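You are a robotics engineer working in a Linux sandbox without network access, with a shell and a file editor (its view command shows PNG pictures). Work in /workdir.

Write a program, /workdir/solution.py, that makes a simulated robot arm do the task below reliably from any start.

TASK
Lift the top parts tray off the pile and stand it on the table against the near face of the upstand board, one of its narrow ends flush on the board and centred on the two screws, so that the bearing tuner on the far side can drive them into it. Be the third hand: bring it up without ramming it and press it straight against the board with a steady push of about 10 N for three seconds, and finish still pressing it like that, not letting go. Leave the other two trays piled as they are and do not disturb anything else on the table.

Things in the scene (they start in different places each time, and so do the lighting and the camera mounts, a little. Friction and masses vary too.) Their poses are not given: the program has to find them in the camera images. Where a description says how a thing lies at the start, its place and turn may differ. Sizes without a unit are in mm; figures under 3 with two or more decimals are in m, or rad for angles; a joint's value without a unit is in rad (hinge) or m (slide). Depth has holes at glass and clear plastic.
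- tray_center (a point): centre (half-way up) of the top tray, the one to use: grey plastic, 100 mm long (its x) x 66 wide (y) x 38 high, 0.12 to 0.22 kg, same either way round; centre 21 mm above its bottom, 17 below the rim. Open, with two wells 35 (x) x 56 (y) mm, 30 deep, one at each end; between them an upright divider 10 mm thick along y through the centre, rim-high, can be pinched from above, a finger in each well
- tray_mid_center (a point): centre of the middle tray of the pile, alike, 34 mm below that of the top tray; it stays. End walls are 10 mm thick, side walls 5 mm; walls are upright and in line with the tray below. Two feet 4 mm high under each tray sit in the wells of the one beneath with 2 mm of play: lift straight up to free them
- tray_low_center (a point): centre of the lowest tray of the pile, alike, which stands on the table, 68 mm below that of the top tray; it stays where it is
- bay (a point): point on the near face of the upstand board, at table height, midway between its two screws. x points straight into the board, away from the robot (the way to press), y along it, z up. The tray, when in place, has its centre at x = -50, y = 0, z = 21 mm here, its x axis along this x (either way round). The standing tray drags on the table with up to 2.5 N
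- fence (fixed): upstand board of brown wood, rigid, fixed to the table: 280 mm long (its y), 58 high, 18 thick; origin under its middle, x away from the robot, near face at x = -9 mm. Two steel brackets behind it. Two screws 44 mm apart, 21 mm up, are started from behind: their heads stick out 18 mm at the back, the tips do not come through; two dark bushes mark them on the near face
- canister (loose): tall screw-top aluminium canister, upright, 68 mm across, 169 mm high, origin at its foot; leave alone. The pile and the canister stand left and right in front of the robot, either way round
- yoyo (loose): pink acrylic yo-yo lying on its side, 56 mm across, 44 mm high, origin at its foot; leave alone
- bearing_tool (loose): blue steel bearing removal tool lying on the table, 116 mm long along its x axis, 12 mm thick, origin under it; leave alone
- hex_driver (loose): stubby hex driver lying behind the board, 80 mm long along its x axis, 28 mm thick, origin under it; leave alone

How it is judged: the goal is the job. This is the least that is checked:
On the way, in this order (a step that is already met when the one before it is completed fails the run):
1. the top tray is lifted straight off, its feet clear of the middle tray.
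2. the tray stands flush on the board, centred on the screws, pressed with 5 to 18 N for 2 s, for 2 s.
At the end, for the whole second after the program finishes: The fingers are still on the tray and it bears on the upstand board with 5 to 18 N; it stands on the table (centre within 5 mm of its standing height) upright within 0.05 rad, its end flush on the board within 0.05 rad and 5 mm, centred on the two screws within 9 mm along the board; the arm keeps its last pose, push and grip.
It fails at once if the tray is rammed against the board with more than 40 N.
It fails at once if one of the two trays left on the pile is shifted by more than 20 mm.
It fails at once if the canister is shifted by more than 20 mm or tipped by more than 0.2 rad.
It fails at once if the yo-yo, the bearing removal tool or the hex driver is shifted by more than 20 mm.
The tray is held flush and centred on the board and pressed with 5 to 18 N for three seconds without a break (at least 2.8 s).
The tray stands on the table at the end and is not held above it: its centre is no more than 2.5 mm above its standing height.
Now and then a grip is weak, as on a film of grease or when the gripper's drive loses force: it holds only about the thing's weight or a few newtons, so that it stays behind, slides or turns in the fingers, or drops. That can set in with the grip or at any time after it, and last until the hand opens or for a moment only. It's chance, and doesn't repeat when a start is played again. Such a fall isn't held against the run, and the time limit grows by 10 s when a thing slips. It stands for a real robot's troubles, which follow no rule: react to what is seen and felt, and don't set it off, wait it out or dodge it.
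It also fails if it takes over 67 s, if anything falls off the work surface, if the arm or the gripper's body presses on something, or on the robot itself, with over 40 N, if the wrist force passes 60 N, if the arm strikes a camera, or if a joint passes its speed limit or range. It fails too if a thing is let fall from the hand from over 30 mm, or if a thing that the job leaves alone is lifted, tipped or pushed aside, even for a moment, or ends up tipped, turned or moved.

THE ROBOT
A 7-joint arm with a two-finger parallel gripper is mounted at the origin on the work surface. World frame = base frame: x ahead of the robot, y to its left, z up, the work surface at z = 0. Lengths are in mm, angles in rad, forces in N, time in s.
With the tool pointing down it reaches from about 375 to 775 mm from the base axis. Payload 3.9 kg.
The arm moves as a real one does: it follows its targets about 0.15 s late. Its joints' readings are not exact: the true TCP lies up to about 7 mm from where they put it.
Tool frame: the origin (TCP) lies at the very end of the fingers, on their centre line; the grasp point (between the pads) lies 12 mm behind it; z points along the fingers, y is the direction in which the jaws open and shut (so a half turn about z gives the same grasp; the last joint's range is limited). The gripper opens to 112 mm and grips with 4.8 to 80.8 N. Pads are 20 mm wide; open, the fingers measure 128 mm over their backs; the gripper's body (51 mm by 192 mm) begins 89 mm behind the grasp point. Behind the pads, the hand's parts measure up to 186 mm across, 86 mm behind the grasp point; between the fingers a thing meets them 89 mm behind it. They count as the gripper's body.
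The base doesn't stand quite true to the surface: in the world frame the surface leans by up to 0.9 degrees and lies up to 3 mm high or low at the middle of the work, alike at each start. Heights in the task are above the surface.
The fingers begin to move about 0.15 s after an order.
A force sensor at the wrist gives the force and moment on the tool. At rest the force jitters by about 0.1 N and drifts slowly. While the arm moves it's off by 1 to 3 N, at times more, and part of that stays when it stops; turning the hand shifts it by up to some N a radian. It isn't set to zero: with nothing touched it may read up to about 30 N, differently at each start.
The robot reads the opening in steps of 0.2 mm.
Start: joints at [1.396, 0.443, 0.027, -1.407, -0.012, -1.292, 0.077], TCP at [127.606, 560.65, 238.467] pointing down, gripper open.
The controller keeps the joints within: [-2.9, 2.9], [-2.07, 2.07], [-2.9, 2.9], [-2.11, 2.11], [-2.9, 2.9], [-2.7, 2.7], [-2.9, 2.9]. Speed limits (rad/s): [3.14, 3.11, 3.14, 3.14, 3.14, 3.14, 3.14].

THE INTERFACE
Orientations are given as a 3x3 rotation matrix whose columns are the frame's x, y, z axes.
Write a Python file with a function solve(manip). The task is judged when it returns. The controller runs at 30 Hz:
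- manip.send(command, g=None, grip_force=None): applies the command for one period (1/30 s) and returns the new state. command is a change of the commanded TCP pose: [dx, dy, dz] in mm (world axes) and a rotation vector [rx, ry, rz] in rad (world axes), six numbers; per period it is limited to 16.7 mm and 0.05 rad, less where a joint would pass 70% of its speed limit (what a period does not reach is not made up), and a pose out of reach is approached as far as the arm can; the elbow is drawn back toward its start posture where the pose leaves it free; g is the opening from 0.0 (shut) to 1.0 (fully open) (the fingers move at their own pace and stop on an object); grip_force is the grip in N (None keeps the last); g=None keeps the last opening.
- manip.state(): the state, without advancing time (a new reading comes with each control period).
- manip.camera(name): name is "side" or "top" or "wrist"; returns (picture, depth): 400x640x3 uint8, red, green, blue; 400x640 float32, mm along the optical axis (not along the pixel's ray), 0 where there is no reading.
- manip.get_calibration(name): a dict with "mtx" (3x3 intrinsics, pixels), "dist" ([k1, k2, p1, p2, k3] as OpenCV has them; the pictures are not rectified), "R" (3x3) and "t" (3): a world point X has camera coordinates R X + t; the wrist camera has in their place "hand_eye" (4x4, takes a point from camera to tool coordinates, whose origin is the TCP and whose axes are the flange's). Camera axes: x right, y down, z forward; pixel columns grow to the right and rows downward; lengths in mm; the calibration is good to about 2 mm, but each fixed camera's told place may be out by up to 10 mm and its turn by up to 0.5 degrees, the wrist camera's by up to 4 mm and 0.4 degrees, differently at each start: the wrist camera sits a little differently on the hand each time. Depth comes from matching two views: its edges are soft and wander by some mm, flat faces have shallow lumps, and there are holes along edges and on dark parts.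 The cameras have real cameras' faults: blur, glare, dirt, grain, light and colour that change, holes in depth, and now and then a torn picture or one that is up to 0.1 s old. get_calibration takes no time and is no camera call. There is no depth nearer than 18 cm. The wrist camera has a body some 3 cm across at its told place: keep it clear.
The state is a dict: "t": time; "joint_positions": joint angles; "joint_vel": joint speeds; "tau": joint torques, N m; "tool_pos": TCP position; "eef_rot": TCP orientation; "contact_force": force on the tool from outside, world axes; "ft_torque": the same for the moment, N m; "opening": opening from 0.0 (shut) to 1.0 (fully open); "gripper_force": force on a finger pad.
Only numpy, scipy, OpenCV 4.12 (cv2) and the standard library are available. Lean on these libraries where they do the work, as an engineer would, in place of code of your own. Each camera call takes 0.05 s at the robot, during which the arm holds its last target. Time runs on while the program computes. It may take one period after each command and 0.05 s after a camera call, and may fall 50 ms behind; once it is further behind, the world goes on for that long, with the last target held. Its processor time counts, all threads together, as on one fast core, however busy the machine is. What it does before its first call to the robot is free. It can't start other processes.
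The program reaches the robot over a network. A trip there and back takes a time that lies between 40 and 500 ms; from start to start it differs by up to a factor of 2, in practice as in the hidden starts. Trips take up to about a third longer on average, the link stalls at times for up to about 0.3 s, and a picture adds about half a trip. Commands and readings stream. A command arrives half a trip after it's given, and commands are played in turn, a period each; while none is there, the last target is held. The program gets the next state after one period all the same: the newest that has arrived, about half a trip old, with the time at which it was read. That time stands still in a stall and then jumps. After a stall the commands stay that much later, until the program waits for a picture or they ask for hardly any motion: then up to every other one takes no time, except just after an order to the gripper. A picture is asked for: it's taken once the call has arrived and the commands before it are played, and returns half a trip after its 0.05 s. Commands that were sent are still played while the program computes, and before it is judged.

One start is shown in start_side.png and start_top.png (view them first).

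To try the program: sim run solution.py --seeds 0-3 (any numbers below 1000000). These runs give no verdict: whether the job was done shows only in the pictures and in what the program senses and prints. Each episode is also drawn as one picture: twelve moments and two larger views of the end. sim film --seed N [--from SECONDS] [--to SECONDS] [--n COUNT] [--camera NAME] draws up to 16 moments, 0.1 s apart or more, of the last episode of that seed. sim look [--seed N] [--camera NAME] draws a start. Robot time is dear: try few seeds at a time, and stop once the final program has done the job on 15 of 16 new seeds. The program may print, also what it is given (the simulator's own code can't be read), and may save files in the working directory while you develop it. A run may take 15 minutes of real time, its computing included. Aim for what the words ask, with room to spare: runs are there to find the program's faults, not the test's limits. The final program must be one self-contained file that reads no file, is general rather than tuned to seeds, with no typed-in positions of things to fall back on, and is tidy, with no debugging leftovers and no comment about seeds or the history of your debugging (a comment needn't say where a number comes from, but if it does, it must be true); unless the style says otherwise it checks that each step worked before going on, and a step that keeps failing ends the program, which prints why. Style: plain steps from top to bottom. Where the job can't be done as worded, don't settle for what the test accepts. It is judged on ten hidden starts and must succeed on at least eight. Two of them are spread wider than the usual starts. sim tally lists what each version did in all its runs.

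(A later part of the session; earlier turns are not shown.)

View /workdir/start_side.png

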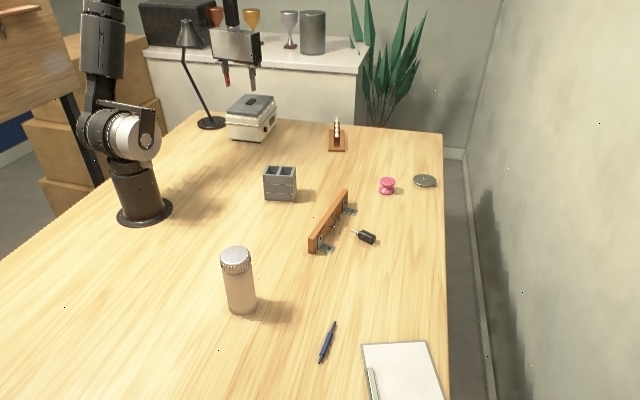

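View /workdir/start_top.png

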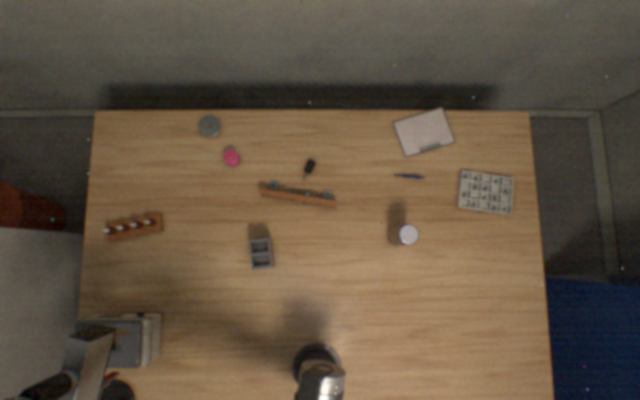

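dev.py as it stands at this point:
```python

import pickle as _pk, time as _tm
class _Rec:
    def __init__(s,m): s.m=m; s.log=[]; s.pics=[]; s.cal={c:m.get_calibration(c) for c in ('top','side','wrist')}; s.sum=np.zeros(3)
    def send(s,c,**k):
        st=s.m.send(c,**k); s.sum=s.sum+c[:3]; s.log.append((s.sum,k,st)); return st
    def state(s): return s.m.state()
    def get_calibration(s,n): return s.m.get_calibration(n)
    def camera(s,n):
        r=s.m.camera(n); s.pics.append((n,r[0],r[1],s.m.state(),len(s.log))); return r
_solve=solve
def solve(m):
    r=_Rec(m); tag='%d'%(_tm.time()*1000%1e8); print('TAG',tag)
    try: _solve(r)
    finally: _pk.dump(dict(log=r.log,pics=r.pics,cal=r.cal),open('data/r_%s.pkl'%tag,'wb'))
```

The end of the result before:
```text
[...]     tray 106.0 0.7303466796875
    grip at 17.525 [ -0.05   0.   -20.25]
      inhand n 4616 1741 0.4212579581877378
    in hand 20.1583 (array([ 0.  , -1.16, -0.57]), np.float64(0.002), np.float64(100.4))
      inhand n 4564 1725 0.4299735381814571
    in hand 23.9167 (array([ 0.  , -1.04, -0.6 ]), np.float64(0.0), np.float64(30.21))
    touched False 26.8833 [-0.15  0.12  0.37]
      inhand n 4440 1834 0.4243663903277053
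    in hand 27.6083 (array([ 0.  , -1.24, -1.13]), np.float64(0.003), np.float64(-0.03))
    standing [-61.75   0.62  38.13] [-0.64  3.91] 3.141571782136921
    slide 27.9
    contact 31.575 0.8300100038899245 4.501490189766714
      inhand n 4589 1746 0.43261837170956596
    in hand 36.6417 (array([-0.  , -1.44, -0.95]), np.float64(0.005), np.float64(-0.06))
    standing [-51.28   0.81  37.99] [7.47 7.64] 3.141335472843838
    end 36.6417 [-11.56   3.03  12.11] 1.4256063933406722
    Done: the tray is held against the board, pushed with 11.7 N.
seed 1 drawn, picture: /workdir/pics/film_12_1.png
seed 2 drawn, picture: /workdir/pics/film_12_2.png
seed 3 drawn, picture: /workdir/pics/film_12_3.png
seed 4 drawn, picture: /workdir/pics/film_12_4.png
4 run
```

```bash
cd /workdir; ls data/r_*; sed -i "s/tag='%d'%(_tm.time()\*1000%1e8)/tag='%d_%d'%(_tm.time()%1e5,abs(m.state()['contact_force'][2])*100)/" dev.py; cat > lg.py <<'E'
from full import *
import glob,pickle,time,sys
np.set_printoptions(suppress=True,precision=2,linewidth=200)
D=pickle.load(open('data/r_%s.pkl'%sys.argv[1],'rb')); p0=D['log'][0][2]['tool_pos']
a,b,n=float(sys.argv[2]),float(sys.argv[3]),int(sys.argv[4]); f0=None
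for i,(c,k,s) in enumerate(D['log']):
    if a<s['t']<b and (i%n==0 or k):
        if f0 is None: f0=s['contact_force'];m0=s['ft_torque']
        print('%.2f'%s['t'],c+p0,s['tool_pos']-c-p0,s['contact_force']-f0,s['ft_torque']-m0,'%.1f %.1f'%(s['opening']*112,s['gripper_force']),k or '')
E
python3 lg.py 14343129 26 37 4; python3 lg.py 14343129 10.2 12.6 2;  python3 lg.py 14343130 22.5 29 4
```

View /workdir/pics/film_12_4.png

```text
data/r_14018360.pkl
data/r_14018361.pkl
data/r_14343129.pkl
data/r_14343130.pkl
data/r_14343131.pkl
26.07 [616.51 -11.59  13.38] [-0.56  0.28 -0.44] [0. 0. 0.] [0. 0. 0.] 9.8 30.0 
26.21 [616.51 -11.59  13.12] [-0.47  0.3  -0.12] [ 0.01 -0.24 -0.31] [-0.01  0.01 -0.  ] 9.8 30.0 
26.35 [616.52 -11.59  12.85] [-0.01  0.31  0.78] [-0.01 -0.12 -0.33] [ 0.01  0.02 -0.01] 9.8 30.0 
26.48 [616.52 -11.59  12.58] [0.09 0.32 1.05] [-0.22 -0.24 -0.32] [-0.02  0.03 -0.  ] 9.8 30.0 
26.61 [616.53 -11.59  12.32] [0.1  0.33 1.12] [ 0.06 -0.29 -0.1 ] [-0.    0.02 -0.01] 9.8 30.0 
26.74 [616.53 -11.59  12.05] [0.1  0.32 1.12] [-0.1  -0.21 -0.29] [-0.02  0.04  0.01] 9.8 30.0 
26.88 [616.54 -11.59  11.78] [0.11 0.33 1.12] [-0.31 -0.28  0.05] [-0.    0.02 -0.  ] 9.8 30.0 
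26.92 [616.54 -11.59  11.78] [0.11 0.33 1.06] [-0.27 -0.1  -0.16] [-0.01  0.03  0.01] 9.8 30.0 {'g': 0.09821428571428571, 'grip_force': 30.0}
27.02 [616.54 -11.59  11.78] [0.12 0.33 0.88] [-0.11 -0.17 -0.31] [-0.    0.02 -0.01] 9.8 30.0 
27.15 [616.54 -11.59  11.78] [0.12 0.32 0.67] [-0.4  -0.01  1.6 ] [ 0.02  0.03 -0.01] 10.2 0.0 
27.28 [616.54 -11.59  11.78] [0.25 0.26 0.62] [-0.   -0.02  1.99] [ 0.    0.01 -0.01] 11.0 0.0 
27.42 [616.54 -11.59  11.78] [0.13 0.3  0.73] [-0.04 -0.17  1.99] [ 0.01  0.01 -0.  ] 11.0 0.0 
27.74 [616.54 -11.59  11.78] [0.31 0.33 0.82] [-0.05 -0.14  1.68] [-0.    0.01 -0.01] 11.0 0.0 
27.88 [616.54 -11.59  11.78] [0.28 0.31 0.76] [ 0.03 -0.29  1.87] [ 0.    0.01 -0.01] 11.0 0.0 
28.01 [617.13 -11.71  11.79] [-0.39  0.47  0.61] [-0.02 -0.39  1.82] [-0.01 -0.   -0.  ] 11.0 0.0 
28.13 [617.91 -11.87  11.81] [-1.14  0.6   0.5 ] [-0.09 -0.42  1.67] [-0.02  0.01  0.  ] 11.0 0.0 
28.27 [618.69 -12.04  11.83] [-1.8   0.6   0.42] [-0.   -0.53  1.72] [-0.    0.01 -0.02] 11.0 0.0 
28.41 [619.48 -12.2   11.84] [-2.47  0.56  0.34] [ 0.05 -0.51  1.91] [-0.02  0.02  0.01] 11.0 0.0 
28.53 [620.26 -12.36  11.86] [-1.7   0.64  1.12] [-0.39 -0.36  1.22] [-0.01  0.12 -0.  ] 11.0 0.2 
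28.68 [621.04 -12.53  11.87] [-0.79  0.66  2.31] [-0.41 -0.42  1.41] [ 0.01  0.11 -0.  ] 11.0 0.2 
28.81 [621.82 -12.69  11.89] [-0.3   0.68  3.17] [-0.38 -0.16  1.22] [ 0.01  0.11 -0.01] 11.0 0.2 
28.94 [622.61 -12.86  11.9 ] [-0.46  0.67  2.72] [-1.   -0.28  2.65] [0.04 0.18 0.  ] 11.0 0.4 
29.07 [623.39 -13.02  11.92] [-0.96  0.66  1.52] [-0.58  0.12  2.34] [ 0.04  0.18 -0.  ] 11.0 0.4 
29.21 [624.04 -13.16  11.93] [-1.06  0.61  0.91] [-0.71  0.17  2.12] [ 0.03  0.18 -0.  ] 11.0 0.4 
29.33 [624.3  -13.21  11.94] [-0.65  0.49  0.72] [-0.65 -0.25  2.04] [ 0.02  0.18 -0.  ] 11.0 0.4 
29.48 [624.56 -13.27  11.94] [-0.38  0.42  0.63] [-0.87 -0.09  2.17] [0.04 0.17 0.  ] 11.0 0.4 
29.61 [624.82 -13.32  11.95] [-0.36  0.41  0.63] [-0.93 -0.23  2.15] [ 0.02  0.18 -0.01] 11.0 0.3 
29.74 [625.09 -13.38  11.95] [-0.36  0.42  0.63] [-1.1  -0.37  1.91] [0.02 0.17 0.  ] 11.0 0.3 
29.88 [625.35 -13.43  11.96] [-0.35  0.42  0.63] [-0.73 -0.57  1.82] [ 0.01  0.17 -0.  ] 11.0 0.3 
30.01 [625.61 -13.49  11.96] [-0.35  0.43  0.62] [-0.8  -0.39  2.07] [0.01 0.15 0.01] 11.0 0.3 
30.14 [625.87 -13.54  11.97] [-0.35  0.43  0.62] [-0.94 -0.2   1.86] [0.03 0.17 0.  ] 11.0 0.3 
30.27 [626.13 -13.6   11.97] [-0.35  0.43  0.62] [-0.7   0.03  1.85] [ 0.02  0.16 -0.02] 11.0 0.3 
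30.41 [626.39 -13.65  11.98] [-0.35  0.43  0.62] [-0.63  0.04  1.36] [0.03 0.16 0.  ] 11.0 0.3 
30.54 [626.65 -13.71  11.98] [-0.35  0.43  0.62] [-0.78  0.13  1.53] [0.02 0.15 0.  ] 11.0 0.3 
30.68 [626.91 -13.76  11.99] [-0.35  0.43  0.62] [-0.48  0.25  1.64] [ 0.04  0.14 -0.  ] 11.0 0.3 
30.81 [627.17 -13.81  11.99] [-0.35  0.43  0.62] [-0.8  -0.07  1.73] [ 0.03  0.14 -0.01] 11.0 0.3 
30.94 [627.43 -13.87  12.  ] [-0.35  0.43  0.62] [-0.6  -0.13  1.43] [0.04 0.15 0.01] 11.0 0.3 
31.07 [627.7  -13.92  12.  ] [-0.35  0.43  0.61] [-0.61 -0.1   1.17] [0.02 0.13 0.  ] 11.0 0.3 
31.21 [627.96 -13.98  12.01] [-0.48  0.45  0.61] [-1.13  0.04  1.72] [0.04 0.24 0.01] 11.0 0.5 
31.34 [628.22 -14.03  12.01] [-0.71  0.51  0.59] [-1.84  0.19  2.46] [0.11 0.43 0.  ] 11.0 1.0 
31.47 [628.48 -14.09  12.02] [-0.96  0.57  0.58] [-3.13  0.56  3.57] [ 0.18  0.69 -0.01] 11.0 1.5 
31.61 [628.67 -14.13  12.02] [-1.14  0.61  0.57] [-4.83  0.94  4.9 ] [ 0.28  1.04 -0.02] 11.0 2.4 {'g': 0.0, 'grip_force': 30.0}
31.73 [628.67 -14.13  12.02] [-1.13  0.6   0.57] [-6.09  1.09  5.85] [ 0.35  1.27 -0.02] 11.0 2.9 
31.88 [628.67 -14.13  12.02] [-1.7   0.72  0.53] [-6.68  1.6   8.88] [ 0.52  1.46 -0.04] 9.8 30.0 
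32.01 [628.79 -14.15  12.02] [-1.82  0.75  0.53] [-6.61  0.79  6.72] [ 0.31  1.38 -0.05] 9.8 30.0 
32.13 [628.9  -14.18  12.03] [-1.92  0.77  0.53] [-7.16  0.61  7.03] [ 0.22  1.48 -0.03] 9.8 30.0 
32.27 [628.98 -14.19  12.03] [-2.    0.79  0.52] [-8.14  1.53 10.46] [ 0.47  1.7  -0.03] 9.8 30.0 
32.41 [629.04 -14.21  12.03] [-2.07  0.81  0.51] [-8.31  1.68 10.69] [ 0.44  1.77 -0.02] 9.8 30.0 
32.54 [629.11 -14.22  12.03] [-2.13  0.81  0.52] [-8.42  1.84  8.22] [ 0.49  1.76 -0.04] 9.8 30.0 
32.67 [629.17 -14.23  12.03] [-2.2   0.83  0.52] [-8.49  1.95  9.03] [ 0.52  1.76 -0.04] 9.8 30.0 
32.81 [629.23 -14.25  12.03] [-2.26  0.84  0.51] [-8.75  1.98  9.79] [ 0.54  1.77 -0.03] 9.8 30.0 
32.94 [629.28 -14.26  12.03] [-2.31  0.85  0.52] [-8.94  1.63  7.03] [ 0.48  1.81 -0.03] 9.8 30.0 
33.07 [629.33 -14.27  12.03] [-2.36  0.86  0.52] [-8.92  1.88  7.93] [ 0.5   1.83 -0.03] 9.8 30.0 
33.21 [629.38 -14.28  12.04] [-2.41  0.87  0.52] [-9.05  2.18  8.58] [ 0.53  1.83 -0.02] 9.8 30.0 
33.34 [629.43 -14.29  12.04] [-2.47  0.89  0.51] [-9.06  2.18  9.37] [ 0.56  1.82 -0.05] 9.8 30.0 
33.48 [629.48 -14.3   12.04] [-2.51  0.9   0.52] [-9.18  1.83  6.46] [ 0.5   1.88 -0.03] 9.8 30.0 
33.61 [629.52 -14.31  12.04] [-2.55  0.91  0.52] [-9.34  1.97  7.08] [ 0.52  1.87 -0.04] 9.8 30.0 
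33.74 [629.57 -14.32  12.04] [-2.6   0.91  0.52] [-9.44  1.97  7.84] [ 0.53  1.87 -0.04] 9.8 30.0 
33.84 [629.61 -14.32  12.04] [-2.64  0.92  0.51] [-9.23  2.09  8.08] [ 0.54  1.89 -0.05] 9.8 30.0 
33.84 [629.65 -14.33  12.04] [-2.68  0.93  0.51] [-9.23  2.09  8.08] [ 0.54  1.89 -0.05] 9.8 30.0 
34.13 [629.69 -14.34  12.04] [-2.72  0.94  0.52] [-9.71  1.99  5.71] [ 0.48  1.93 -0.04] 9.8 30.0 
34.27 [629.72 -14.35  12.04] [-2.75  0.95  0.52] [-9.64  1.87  6.46] [ 0.49  2.   -0.03] 9.8 30.0 
34.41 [629.75 -14.35  12.04] [-2.78  0.96  0.51] [-9.5   1.62  6.92] [ 0.46  1.88 -0.02] 9.8 30.0 
34.54 [629.78 -14.36  12.04] [-2.82  0.96  0.51] [-9.81  1.82  8.22] [ 0.46  1.99 -0.02] 9.8 30.0 
34.67 [629.81 -14.37  12.04] [-2.85  0.97  0.51] [-9.64  2.08  7.92] [ 0.56  1.96 -0.04] 9.8 30.0 
34.80 [629.83 -14.37  12.04] [-2.87  0.97  0.51] [-10.03   2.14   8.28] [ 0.53  2.03 -0.03] 9.8 30.0 
34.94 [629.85 -14.38  12.04] [-2.89  0.98  0.51] [-10.56   1.82   8.6 ] [ 0.51  2.09 -0.03] 9.8 30.0 
35.08 [629.87 -14.38  12.04] [-2.91  0.98  0.5 ] [-10.71   1.79  10.15] [ 0.52  2.16 -0.05] 9.8 30.0 
35.21 [629.87 -14.38  12.04] [-2.92  0.98  0.5 ] [-11.     1.57  10.01] [ 0.47  2.18 -0.06] 9.8 30.0 
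35.34 [629.88 -14.38  12.05] [-2.92  0.99  0.5 ] [-10.84   1.35  10.  ] [ 0.39  2.19 -0.03] 9.8 30.0 
35.48 [629.88 -14.38  12.05] [-2.92  0.99  0.5 ] [-10.9    1.05  10.03] [ 0.33  2.16 -0.04] 9.8 30.0 
35.61 [629.88 -14.38  12.05] [-2.93  0.99  0.5 ] [-11.15   1.36   9.93] [ 0.41  2.22 -0.06] 9.8 30.0 
35.74 [629.88 -14.38  12.05] [-2.93  0.98  0.5 ] [-11.18   1.35   9.95] [ 0.41  2.22 -0.04] 9.8 30.0 
35.88 [629.87 -14.38  12.04] [-2.92  0.98  0.5 ] [-11.41   2.36  11.55] [ 0.66  2.26 -0.05] 9.8 30.0 
36.00 [629.87 -14.38  12.04] [-2.92  0.98  0.49] [-11.37   2.88  12.73] [ 0.7   2.29 -0.05] 9.8 30.0 
36.14 [629.87 -14.38  12.04] [-2.91  0.98  0.49] [-11.5    2.89  13.21] [ 0.7   2.29 -0.05] 9.8 30.0 
36.27 [629.87 -14.38  12.04] [-2.92  0.98  0.49] [-11.51   2.78  13.31] [ 0.69  2.28 -0.05] 9.8 30.0 
36.41 [629.87 -14.38  12.04] [-2.92  0.98  0.49] [-11.53   2.69  13.32] [ 0.69  2.3  -0.04] 9.8 30.0 
10.26 [ 527.49 -298.7    78.72] [0.07 0.35 1.32] [0. 0. 0.] [0. 0. 0.] 34.0 0.0 
10.32 [ 527.49 -298.7    78.72] [0.09 0.34 0.89] [ 0.09 -0.12 -0.08] [-0.    0.02 -0.01] 34.0 0.0 
10.39 [ 527.49 -298.7    78.72] [0.12 0.33 0.74] [ 0.09 -0.11  0.06] [-0.02  0.02 -0.02] 34.0 0.0 
10.46 [ 527.49 -298.7    78.72] [0.14 0.31 0.68] [-0.15 -0.04  0.16] [-0.01  0.01 -0.02] 34.0 0.0 {'g': 0.0, 'grip_force': 30.0}
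10.53 [ 527.49 -298.7    78.72] [0.13 0.32 0.62] [-0.05 -0.1   0.22] [-0.02  0.02 -0.01] 34.0 0.0 
10.59 [ 527.49 -298.7    78.72] [0.12 0.33 0.56] [-0.18 -0.07  0.25] [ 0.    0.02 -0.02] 34.0 0.0 
10.65 [ 527.49 -298.7    78.72] [0.1  0.34 0.51] [-0.16 -0.06  0.12] [ 0.    0.04 -0.02] 34.0 0.0 
10.72 [ 527.49 -298.7    78.72] [0.08 0.35 0.45] [-0.25 -0.09  0.23] [ 0.    0.03 -0.01] 31.4 0.0 
10.78 [ 527.49 -298.7    78.72] [0.06 0.36 0.41] [-0.12 -0.07  0.07] [-0.    0.02 -0.01] 25.4 0.0 
10.86 [ 527.49 -298.7    78.72] [0.04 0.37 0.36] [0.01 0.02 0.19] [-0.    0.02 -0.02] 16.4 0.0 
10.93 [ 527.49 -298.7    78.72] [-0.    0.3   0.33] [-0.07  0.07  0.51] [-0.07  0.07 -0.01] 9.8 30.0 
10.99 [ 527.48 -298.7    78.84] [0.  0.3 0.2] [-0.8   0.7   2.32] [ 0.05  0.19 -0.02] 9.8 30.0 
11.06 [ 527.48 -298.7    79.19] [ 0.03  0.28 -0.15] [-0.94  0.86  3.34] [ 0.11  0.26 -0.01] 9.8 30.0 
11.12 [ 527.47 -298.71   79.75] [ 0.09  0.26 -0.74] [-0.14 -0.01  1.62] [-0.04  0.09 -0.02] 10.0 20.1 
11.19 [ 527.45 -298.71   80.47] [ 0.12  0.26 -1.48] [-0.48  0.15  1.3 ] [-0.04  0.14 -0.01] 10.0 14.0 
11.26 [ 527.44 -298.71   81.32] [ 0.16  0.25 -2.33] [-0.67  0.24  1.53] [-0.02  0.18 -0.  ] 10.0 13.7 
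11.32 [ 527.42 -298.71   82.22] [ 0.2   0.24 -3.26] [-0.68  0.16  1.21] [-0.03  0.18 -0.01] 10.0 13.7 
11.39 [ 527.4  -298.71   83.13] [ 0.24  0.23 -4.17] [-0.81  0.29  1.22] [-0.02  0.19 -0.01] 10.0 13.6 
11.46 [ 527.39 -298.71   83.97] [ 0.28  0.22 -5.03] [-0.69  0.2   1.3 ] [-0.04  0.19 -0.02] 10.0 13.6 
11.53 [ 527.37 -298.71   84.7 ] [-0.06  0.46 -5.77] [ 0.56 -0.27  0.36] [-0.12 -0.08 -0.01] 10.0 13.6 
11.59 [ 527.36 -298.71   85.25] [-0.9   1.04 -5.92] [ 0.05  0.05 -1.39] [-0.04  0.02 -0.  ] 10.0 13.6 
11.66 [ 527.36 -298.71   85.6 ] [-1.33  1.34 -5.16] [ 0.61  0.35 -1.54] [-0.05 -0.01 -0.01] 10.0 13.6 
11.72 [ 527.35 -298.71   85.72] [-1.58  1.49 -3.96] [ 0.68  0.09 -1.24] [-0.03 -0.   -0.01] 10.0 13.6 
11.79 [ 527.34 -298.71   86.4 ] [-1.8   1.43 -3.44] [ 0.44  0.04 -1.01] [-0.01  0.   -0.02] 10.0 13.6 
11.86 [ 527.3  -298.72   88.36] [-1.57  1.26 -4.3 ] [ 0.1   0.05 -1.09] [-0.02  0.04 -0.02] 10.0 13.6 
11.92 [ 527.25 -298.72   91.39] [-1.04  0.97 -6.46] [ 0.06  0.02 -0.99] [-0.01  0.04 -0.02] 10.0 13.6 
11.99 [ 527.18 -298.72   95.15] [-0.6   0.77 -9.16] [ 0.21 -0.05 -1.39] [-0.02  0.05 -0.02] 10.0 13.6 
12.06 [ 527.1  -298.73   99.25] [ -0.39   0.68 -11.7 ] [-0.06 -0.05 -1.69] [-0.02  0.05 -0.02] 10.0 13.6 
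12.12 [ 527.03 -298.73  103.24] [ -0.22   0.6  -13.18] [-0.07  0.28 -1.64] [-0.03  0.04 -0.02] 10.0 13.6 
12.19 [ 526.96 -298.74  106.69] [ -0.04   0.51 -13.22] [ 0.15  0.17 -1.43] [-0.03  0.03 -0.02] 9.8 13.6 
12.26 [ 526.91 -298.74  109.21] [  0.13   0.42 -11.78] [ 0.32  0.54 -1.29] [-0.04  0.04 -0.01] 9.8 13.6 
12.32 [ 526.89 -298.74  110.55] [ 0.24  0.34 -9.52] [-0.29  0.23 -0.7 ] [-0.03  0.04 -0.01] 9.4 13.6 
12.39 [ 526.89 -298.74  110.72] [ 0.53  0.23 -5.23] [ 0.07 -0.08  0.66] [-0.01  0.   -0.03] 2.6 0.0 {'g': 0.30357142857142855, 'grip_force': 30.0}
12.46 [ 526.89 -298.74  110.72] [ 0.59  0.25 -2.19] [ 0.42 -0.09 -0.04] [-0.   -0.01 -0.02] 0.6 0.0 
12.52 [ 526.89 -298.74  110.72] [ 0.55  0.27 -0.44] [0.37 0.23 0.01] [ 0.01  0.   -0.01] 0.4 0.0 
12.59 [ 526.89 -298.74  110.72] [0.36 0.12 0.56] [0.09 0.19 0.1 ] [-0.02  0.01 -0.02] 0.4 0.0 
22.54 [591.79  38.78  18.01] [-0.63  0.48  0.63] [0. 0. 0.] [0. 0. 0.] 11.0 0.6 
22.68 [592.05  38.73  18.02] [-0.62  0.5   0.63] [ 0.14  0.16 -0.11] [-0.01 -0.02 -0.01] 11.0 0.6 
22.80 [592.31  38.67  18.02] [-0.64  0.51  0.63] [-0.11  0.19  0.07] [ 0.01 -0.04  0.01] 11.0 0.6 
22.94 [592.57  38.62  18.02] [-0.62  0.52  0.63] [0.04 0.5  0.11] [ 0.01 -0.02 -0.01] 11.0 0.6 
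23.07 [592.83  38.56  18.03] [-0.64  0.51  0.62] [-0.06  0.7   0.15] [-0. -0. -0.] 11.0 0.6 
23.20 [593.09  38.51  18.03] [-0.89  0.56  0.61] [-0.93  0.99  1.23] [ 0.07  0.18 -0.01] 11.0 1.1 
23.34 [593.36  38.45  18.04] [-1.11  0.57  0.6 ] [-2.03  1.12  2.19] [ 0.12  0.42 -0.01] 11.0 1.6 
23.47 [593.62  38.4   18.04] [-1.33  0.56  0.59] [-3.42  1.2   3.04] [0.18 0.69 0.01] 11.0 2.2 
23.54 [593.68  38.38  18.04] [-1.37  0.53  0.58] [-4.23  1.35  3.98] [0.23 0.88 0.01] 11.0 2.6 {'g': 0.0, 'grip_force': 30.0}
23.61 [593.68  38.38  18.04] [-1.36  0.49  0.58] [-4.61  1.64  4.25] [0.23 0.98 0.02] 11.0 2.9 
23.73 [593.68  38.38  18.04] [-1.35  0.45  0.57] [-5.11  1.79  4.8 ] [0.27 1.12 0.03] 11.0 3.2 
23.87 [593.68  38.38  18.04] [-1.34  0.41  0.56] [-5.77  1.74  5.52] [0.32 1.22 0.03] 11.0 3.5 
24.00 [593.72  38.38  18.04] [-1.92  0.47  0.55] [-5.88  1.73  6.26] [0.23 1.22 0.15] 9.8 30.0 
24.13 [593.84  38.35  18.04] [-2.03  0.49  0.54] [-5.88  1.77  6.11] [0.22 1.2  0.13] 9.8 30.0 
24.24 [593.95  38.33  18.04] [-2.15  0.52  0.54] [-5.82  1.83  6.06] [0.21 1.2  0.14] 9.8 30.0 
24.40 [594.07  38.3   18.05] [-2.27  0.54  0.54] [-5.86  1.64  6.06] [0.24 1.2  0.14] 9.8 30.0 
24.54 [594.17  38.28  18.05] [-2.36  0.57  0.54] [-7.28  1.61  4.3 ] [0.16 1.55 0.12] 9.8 30.0 
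24.68 [594.24  38.26  18.05] [-2.44  0.58  0.53] [-8.18  1.58  7.65] [0.25 1.74 0.12] 9.8 30.0 
24.81 [594.29  38.25  18.05] [-2.49  0.59  0.53] [-8.66  1.75  8.08] [0.24 1.8  0.11] 9.8 30.0 
24.94 [594.34  38.25  18.05] [-2.54  0.6   0.53] [-8.71  1.71  8.15] [0.24 1.82 0.1 ] 9.8 30.0 
25.06 [594.38  38.24  18.05] [-2.58  0.61  0.53] [-8.61  2.43  7.83] [0.41 1.78 0.13] 9.8 30.0 
25.21 [594.42  38.23  18.05] [-2.62  0.61  0.52] [-9.46  2.78  8.75] [0.47 1.95 0.14] 9.8 30.0 
25.34 [594.44  38.22  18.05] [-2.64  0.62  0.52] [-9.66  2.68  8.93] [0.47 2.04 0.12] 9.8 30.0 
25.48 [594.46  38.22  18.05] [-2.67  0.62  0.52] [-9.47  2.74  8.64] [0.48 1.93 0.16] 9.8 30.0 
25.61 [594.49  38.21  18.05] [-2.69  0.62  0.52] [-9.42  2.89  8.56] [0.47 1.93 0.12] 9.8 30.0 
25.74 [594.51  38.21  18.05] [-2.71  0.63  0.52] [-9.46  2.92  8.86] [0.48 1.96 0.13] 9.8 30.0 
25.88 [594.53  38.21  18.05] [-2.73  0.63  0.52] [-9.54  2.7   8.84] [0.49 1.96 0.12] 9.8 30.0 
26.01 [594.54  38.2   18.05] [-2.75  0.64  0.52] [-9.57  2.92  8.62] [0.47 1.95 0.12] 9.8 30.0 
26.13 [594.56  38.2   18.05] [-2.77  0.64  0.52] [-9.58  3.    8.9 ] [0.49 1.98 0.12] 9.8 30.0 
26.27 [594.58  38.19  18.05] [-2.78  0.65  0.52] [-9.69  2.84  9.01] [0.48 2.   0.12] 9.8 30.0 
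26.41 [594.59  38.19  18.05] [-2.8   0.65  0.52] [-9.75  2.77  9.05] [0.49 2.01 0.12] 9.8 30.0 
26.54 [594.6   38.19  18.05] [-2.81  0.65  0.52] [-9.88  2.82  8.82] [0.49 2.03 0.13] 9.8 30.0 
26.68 [594.62  38.19  18.05] [-2.82  0.65  0.52] [-9.78  2.76  9.06] [0.49 2.03 0.13] 9.8 30.0 
26.80 [594.63  38.18  18.05] [-2.83  0.66  0.52] [-9.93  2.91  9.  ] [0.52 2.04 0.12] 9.8 30.0 
26.94 [594.64  38.18  18.05] [-2.84  0.66  0.52] [-10.07   2.7    9.03] [0.49 2.05 0.12] 9.8 30.0 
27.07 [594.64  38.18  18.05] [-2.85  0.66  0.52] [-10.08   2.73   9.12] [0.5  2.06 0.13] 9.8 30.0 
27.21 [594.65  38.18  18.05] [-2.85  0.66  0.52] [-10.01   2.67   9.25] [0.49 2.05 0.11] 9.8 30.0 
27.34 [594.65  38.18  18.05] [-2.86  0.66  0.52] [-10.     2.7    9.15] [0.49 2.06 0.12] 9.8 30.0 
27.48 [594.66  38.18  18.05] [-2.87  0.66  0.52] [-10.01   2.8    9.22] [0.5  2.07 0.11] 9.8 30.0 
27.61 [594.66  38.18  18.05] [-2.87  0.66  0.52] [-10.1    2.72   9.4 ] [0.5  2.07 0.13] 9.8 30.0 
27.74 [594.67  38.18  18.05] [-2.87  0.66  0.52] [-10.08   2.84   9.47] [0.51 2.07 0.12] 9.8 30.0 
27.88 [594.67  38.18  18.05] [-2.87  0.66  0.52] [-10.08   2.69   9.45] [0.51 2.07 0.11] 9.8 30.0 
28.01 [594.67  38.17  18.05] [-2.88  0.66  0.52] [-10.08   2.81   9.4 ] [0.49 2.09 0.12] 9.8 30.0 
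28.14 [594.68  38.17  18.05] [-2.88  0.66  0.52] [-9.44  3.61  8.59] [0.67 1.93 0.14] 9.8 30.0 
28.27 [594.68  38.17  18.05] [-2.88  0.66  0.52] [-9.92  3.46  9.14] [0.66 2.03 0.15] 9.8 30.0 
28.36 [594.68  38.17  18.05] [-2.88  0.66  0.52] [-9.92  3.62  9.04] [0.65 2.02 0.13] 9.8 30.0 
28.54 [594.68  38.17  18.05] [-2.88  0.66  0.52] [-9.68  3.59  9.15] [0.65 2.03 0.15] 9.8 30.0
```

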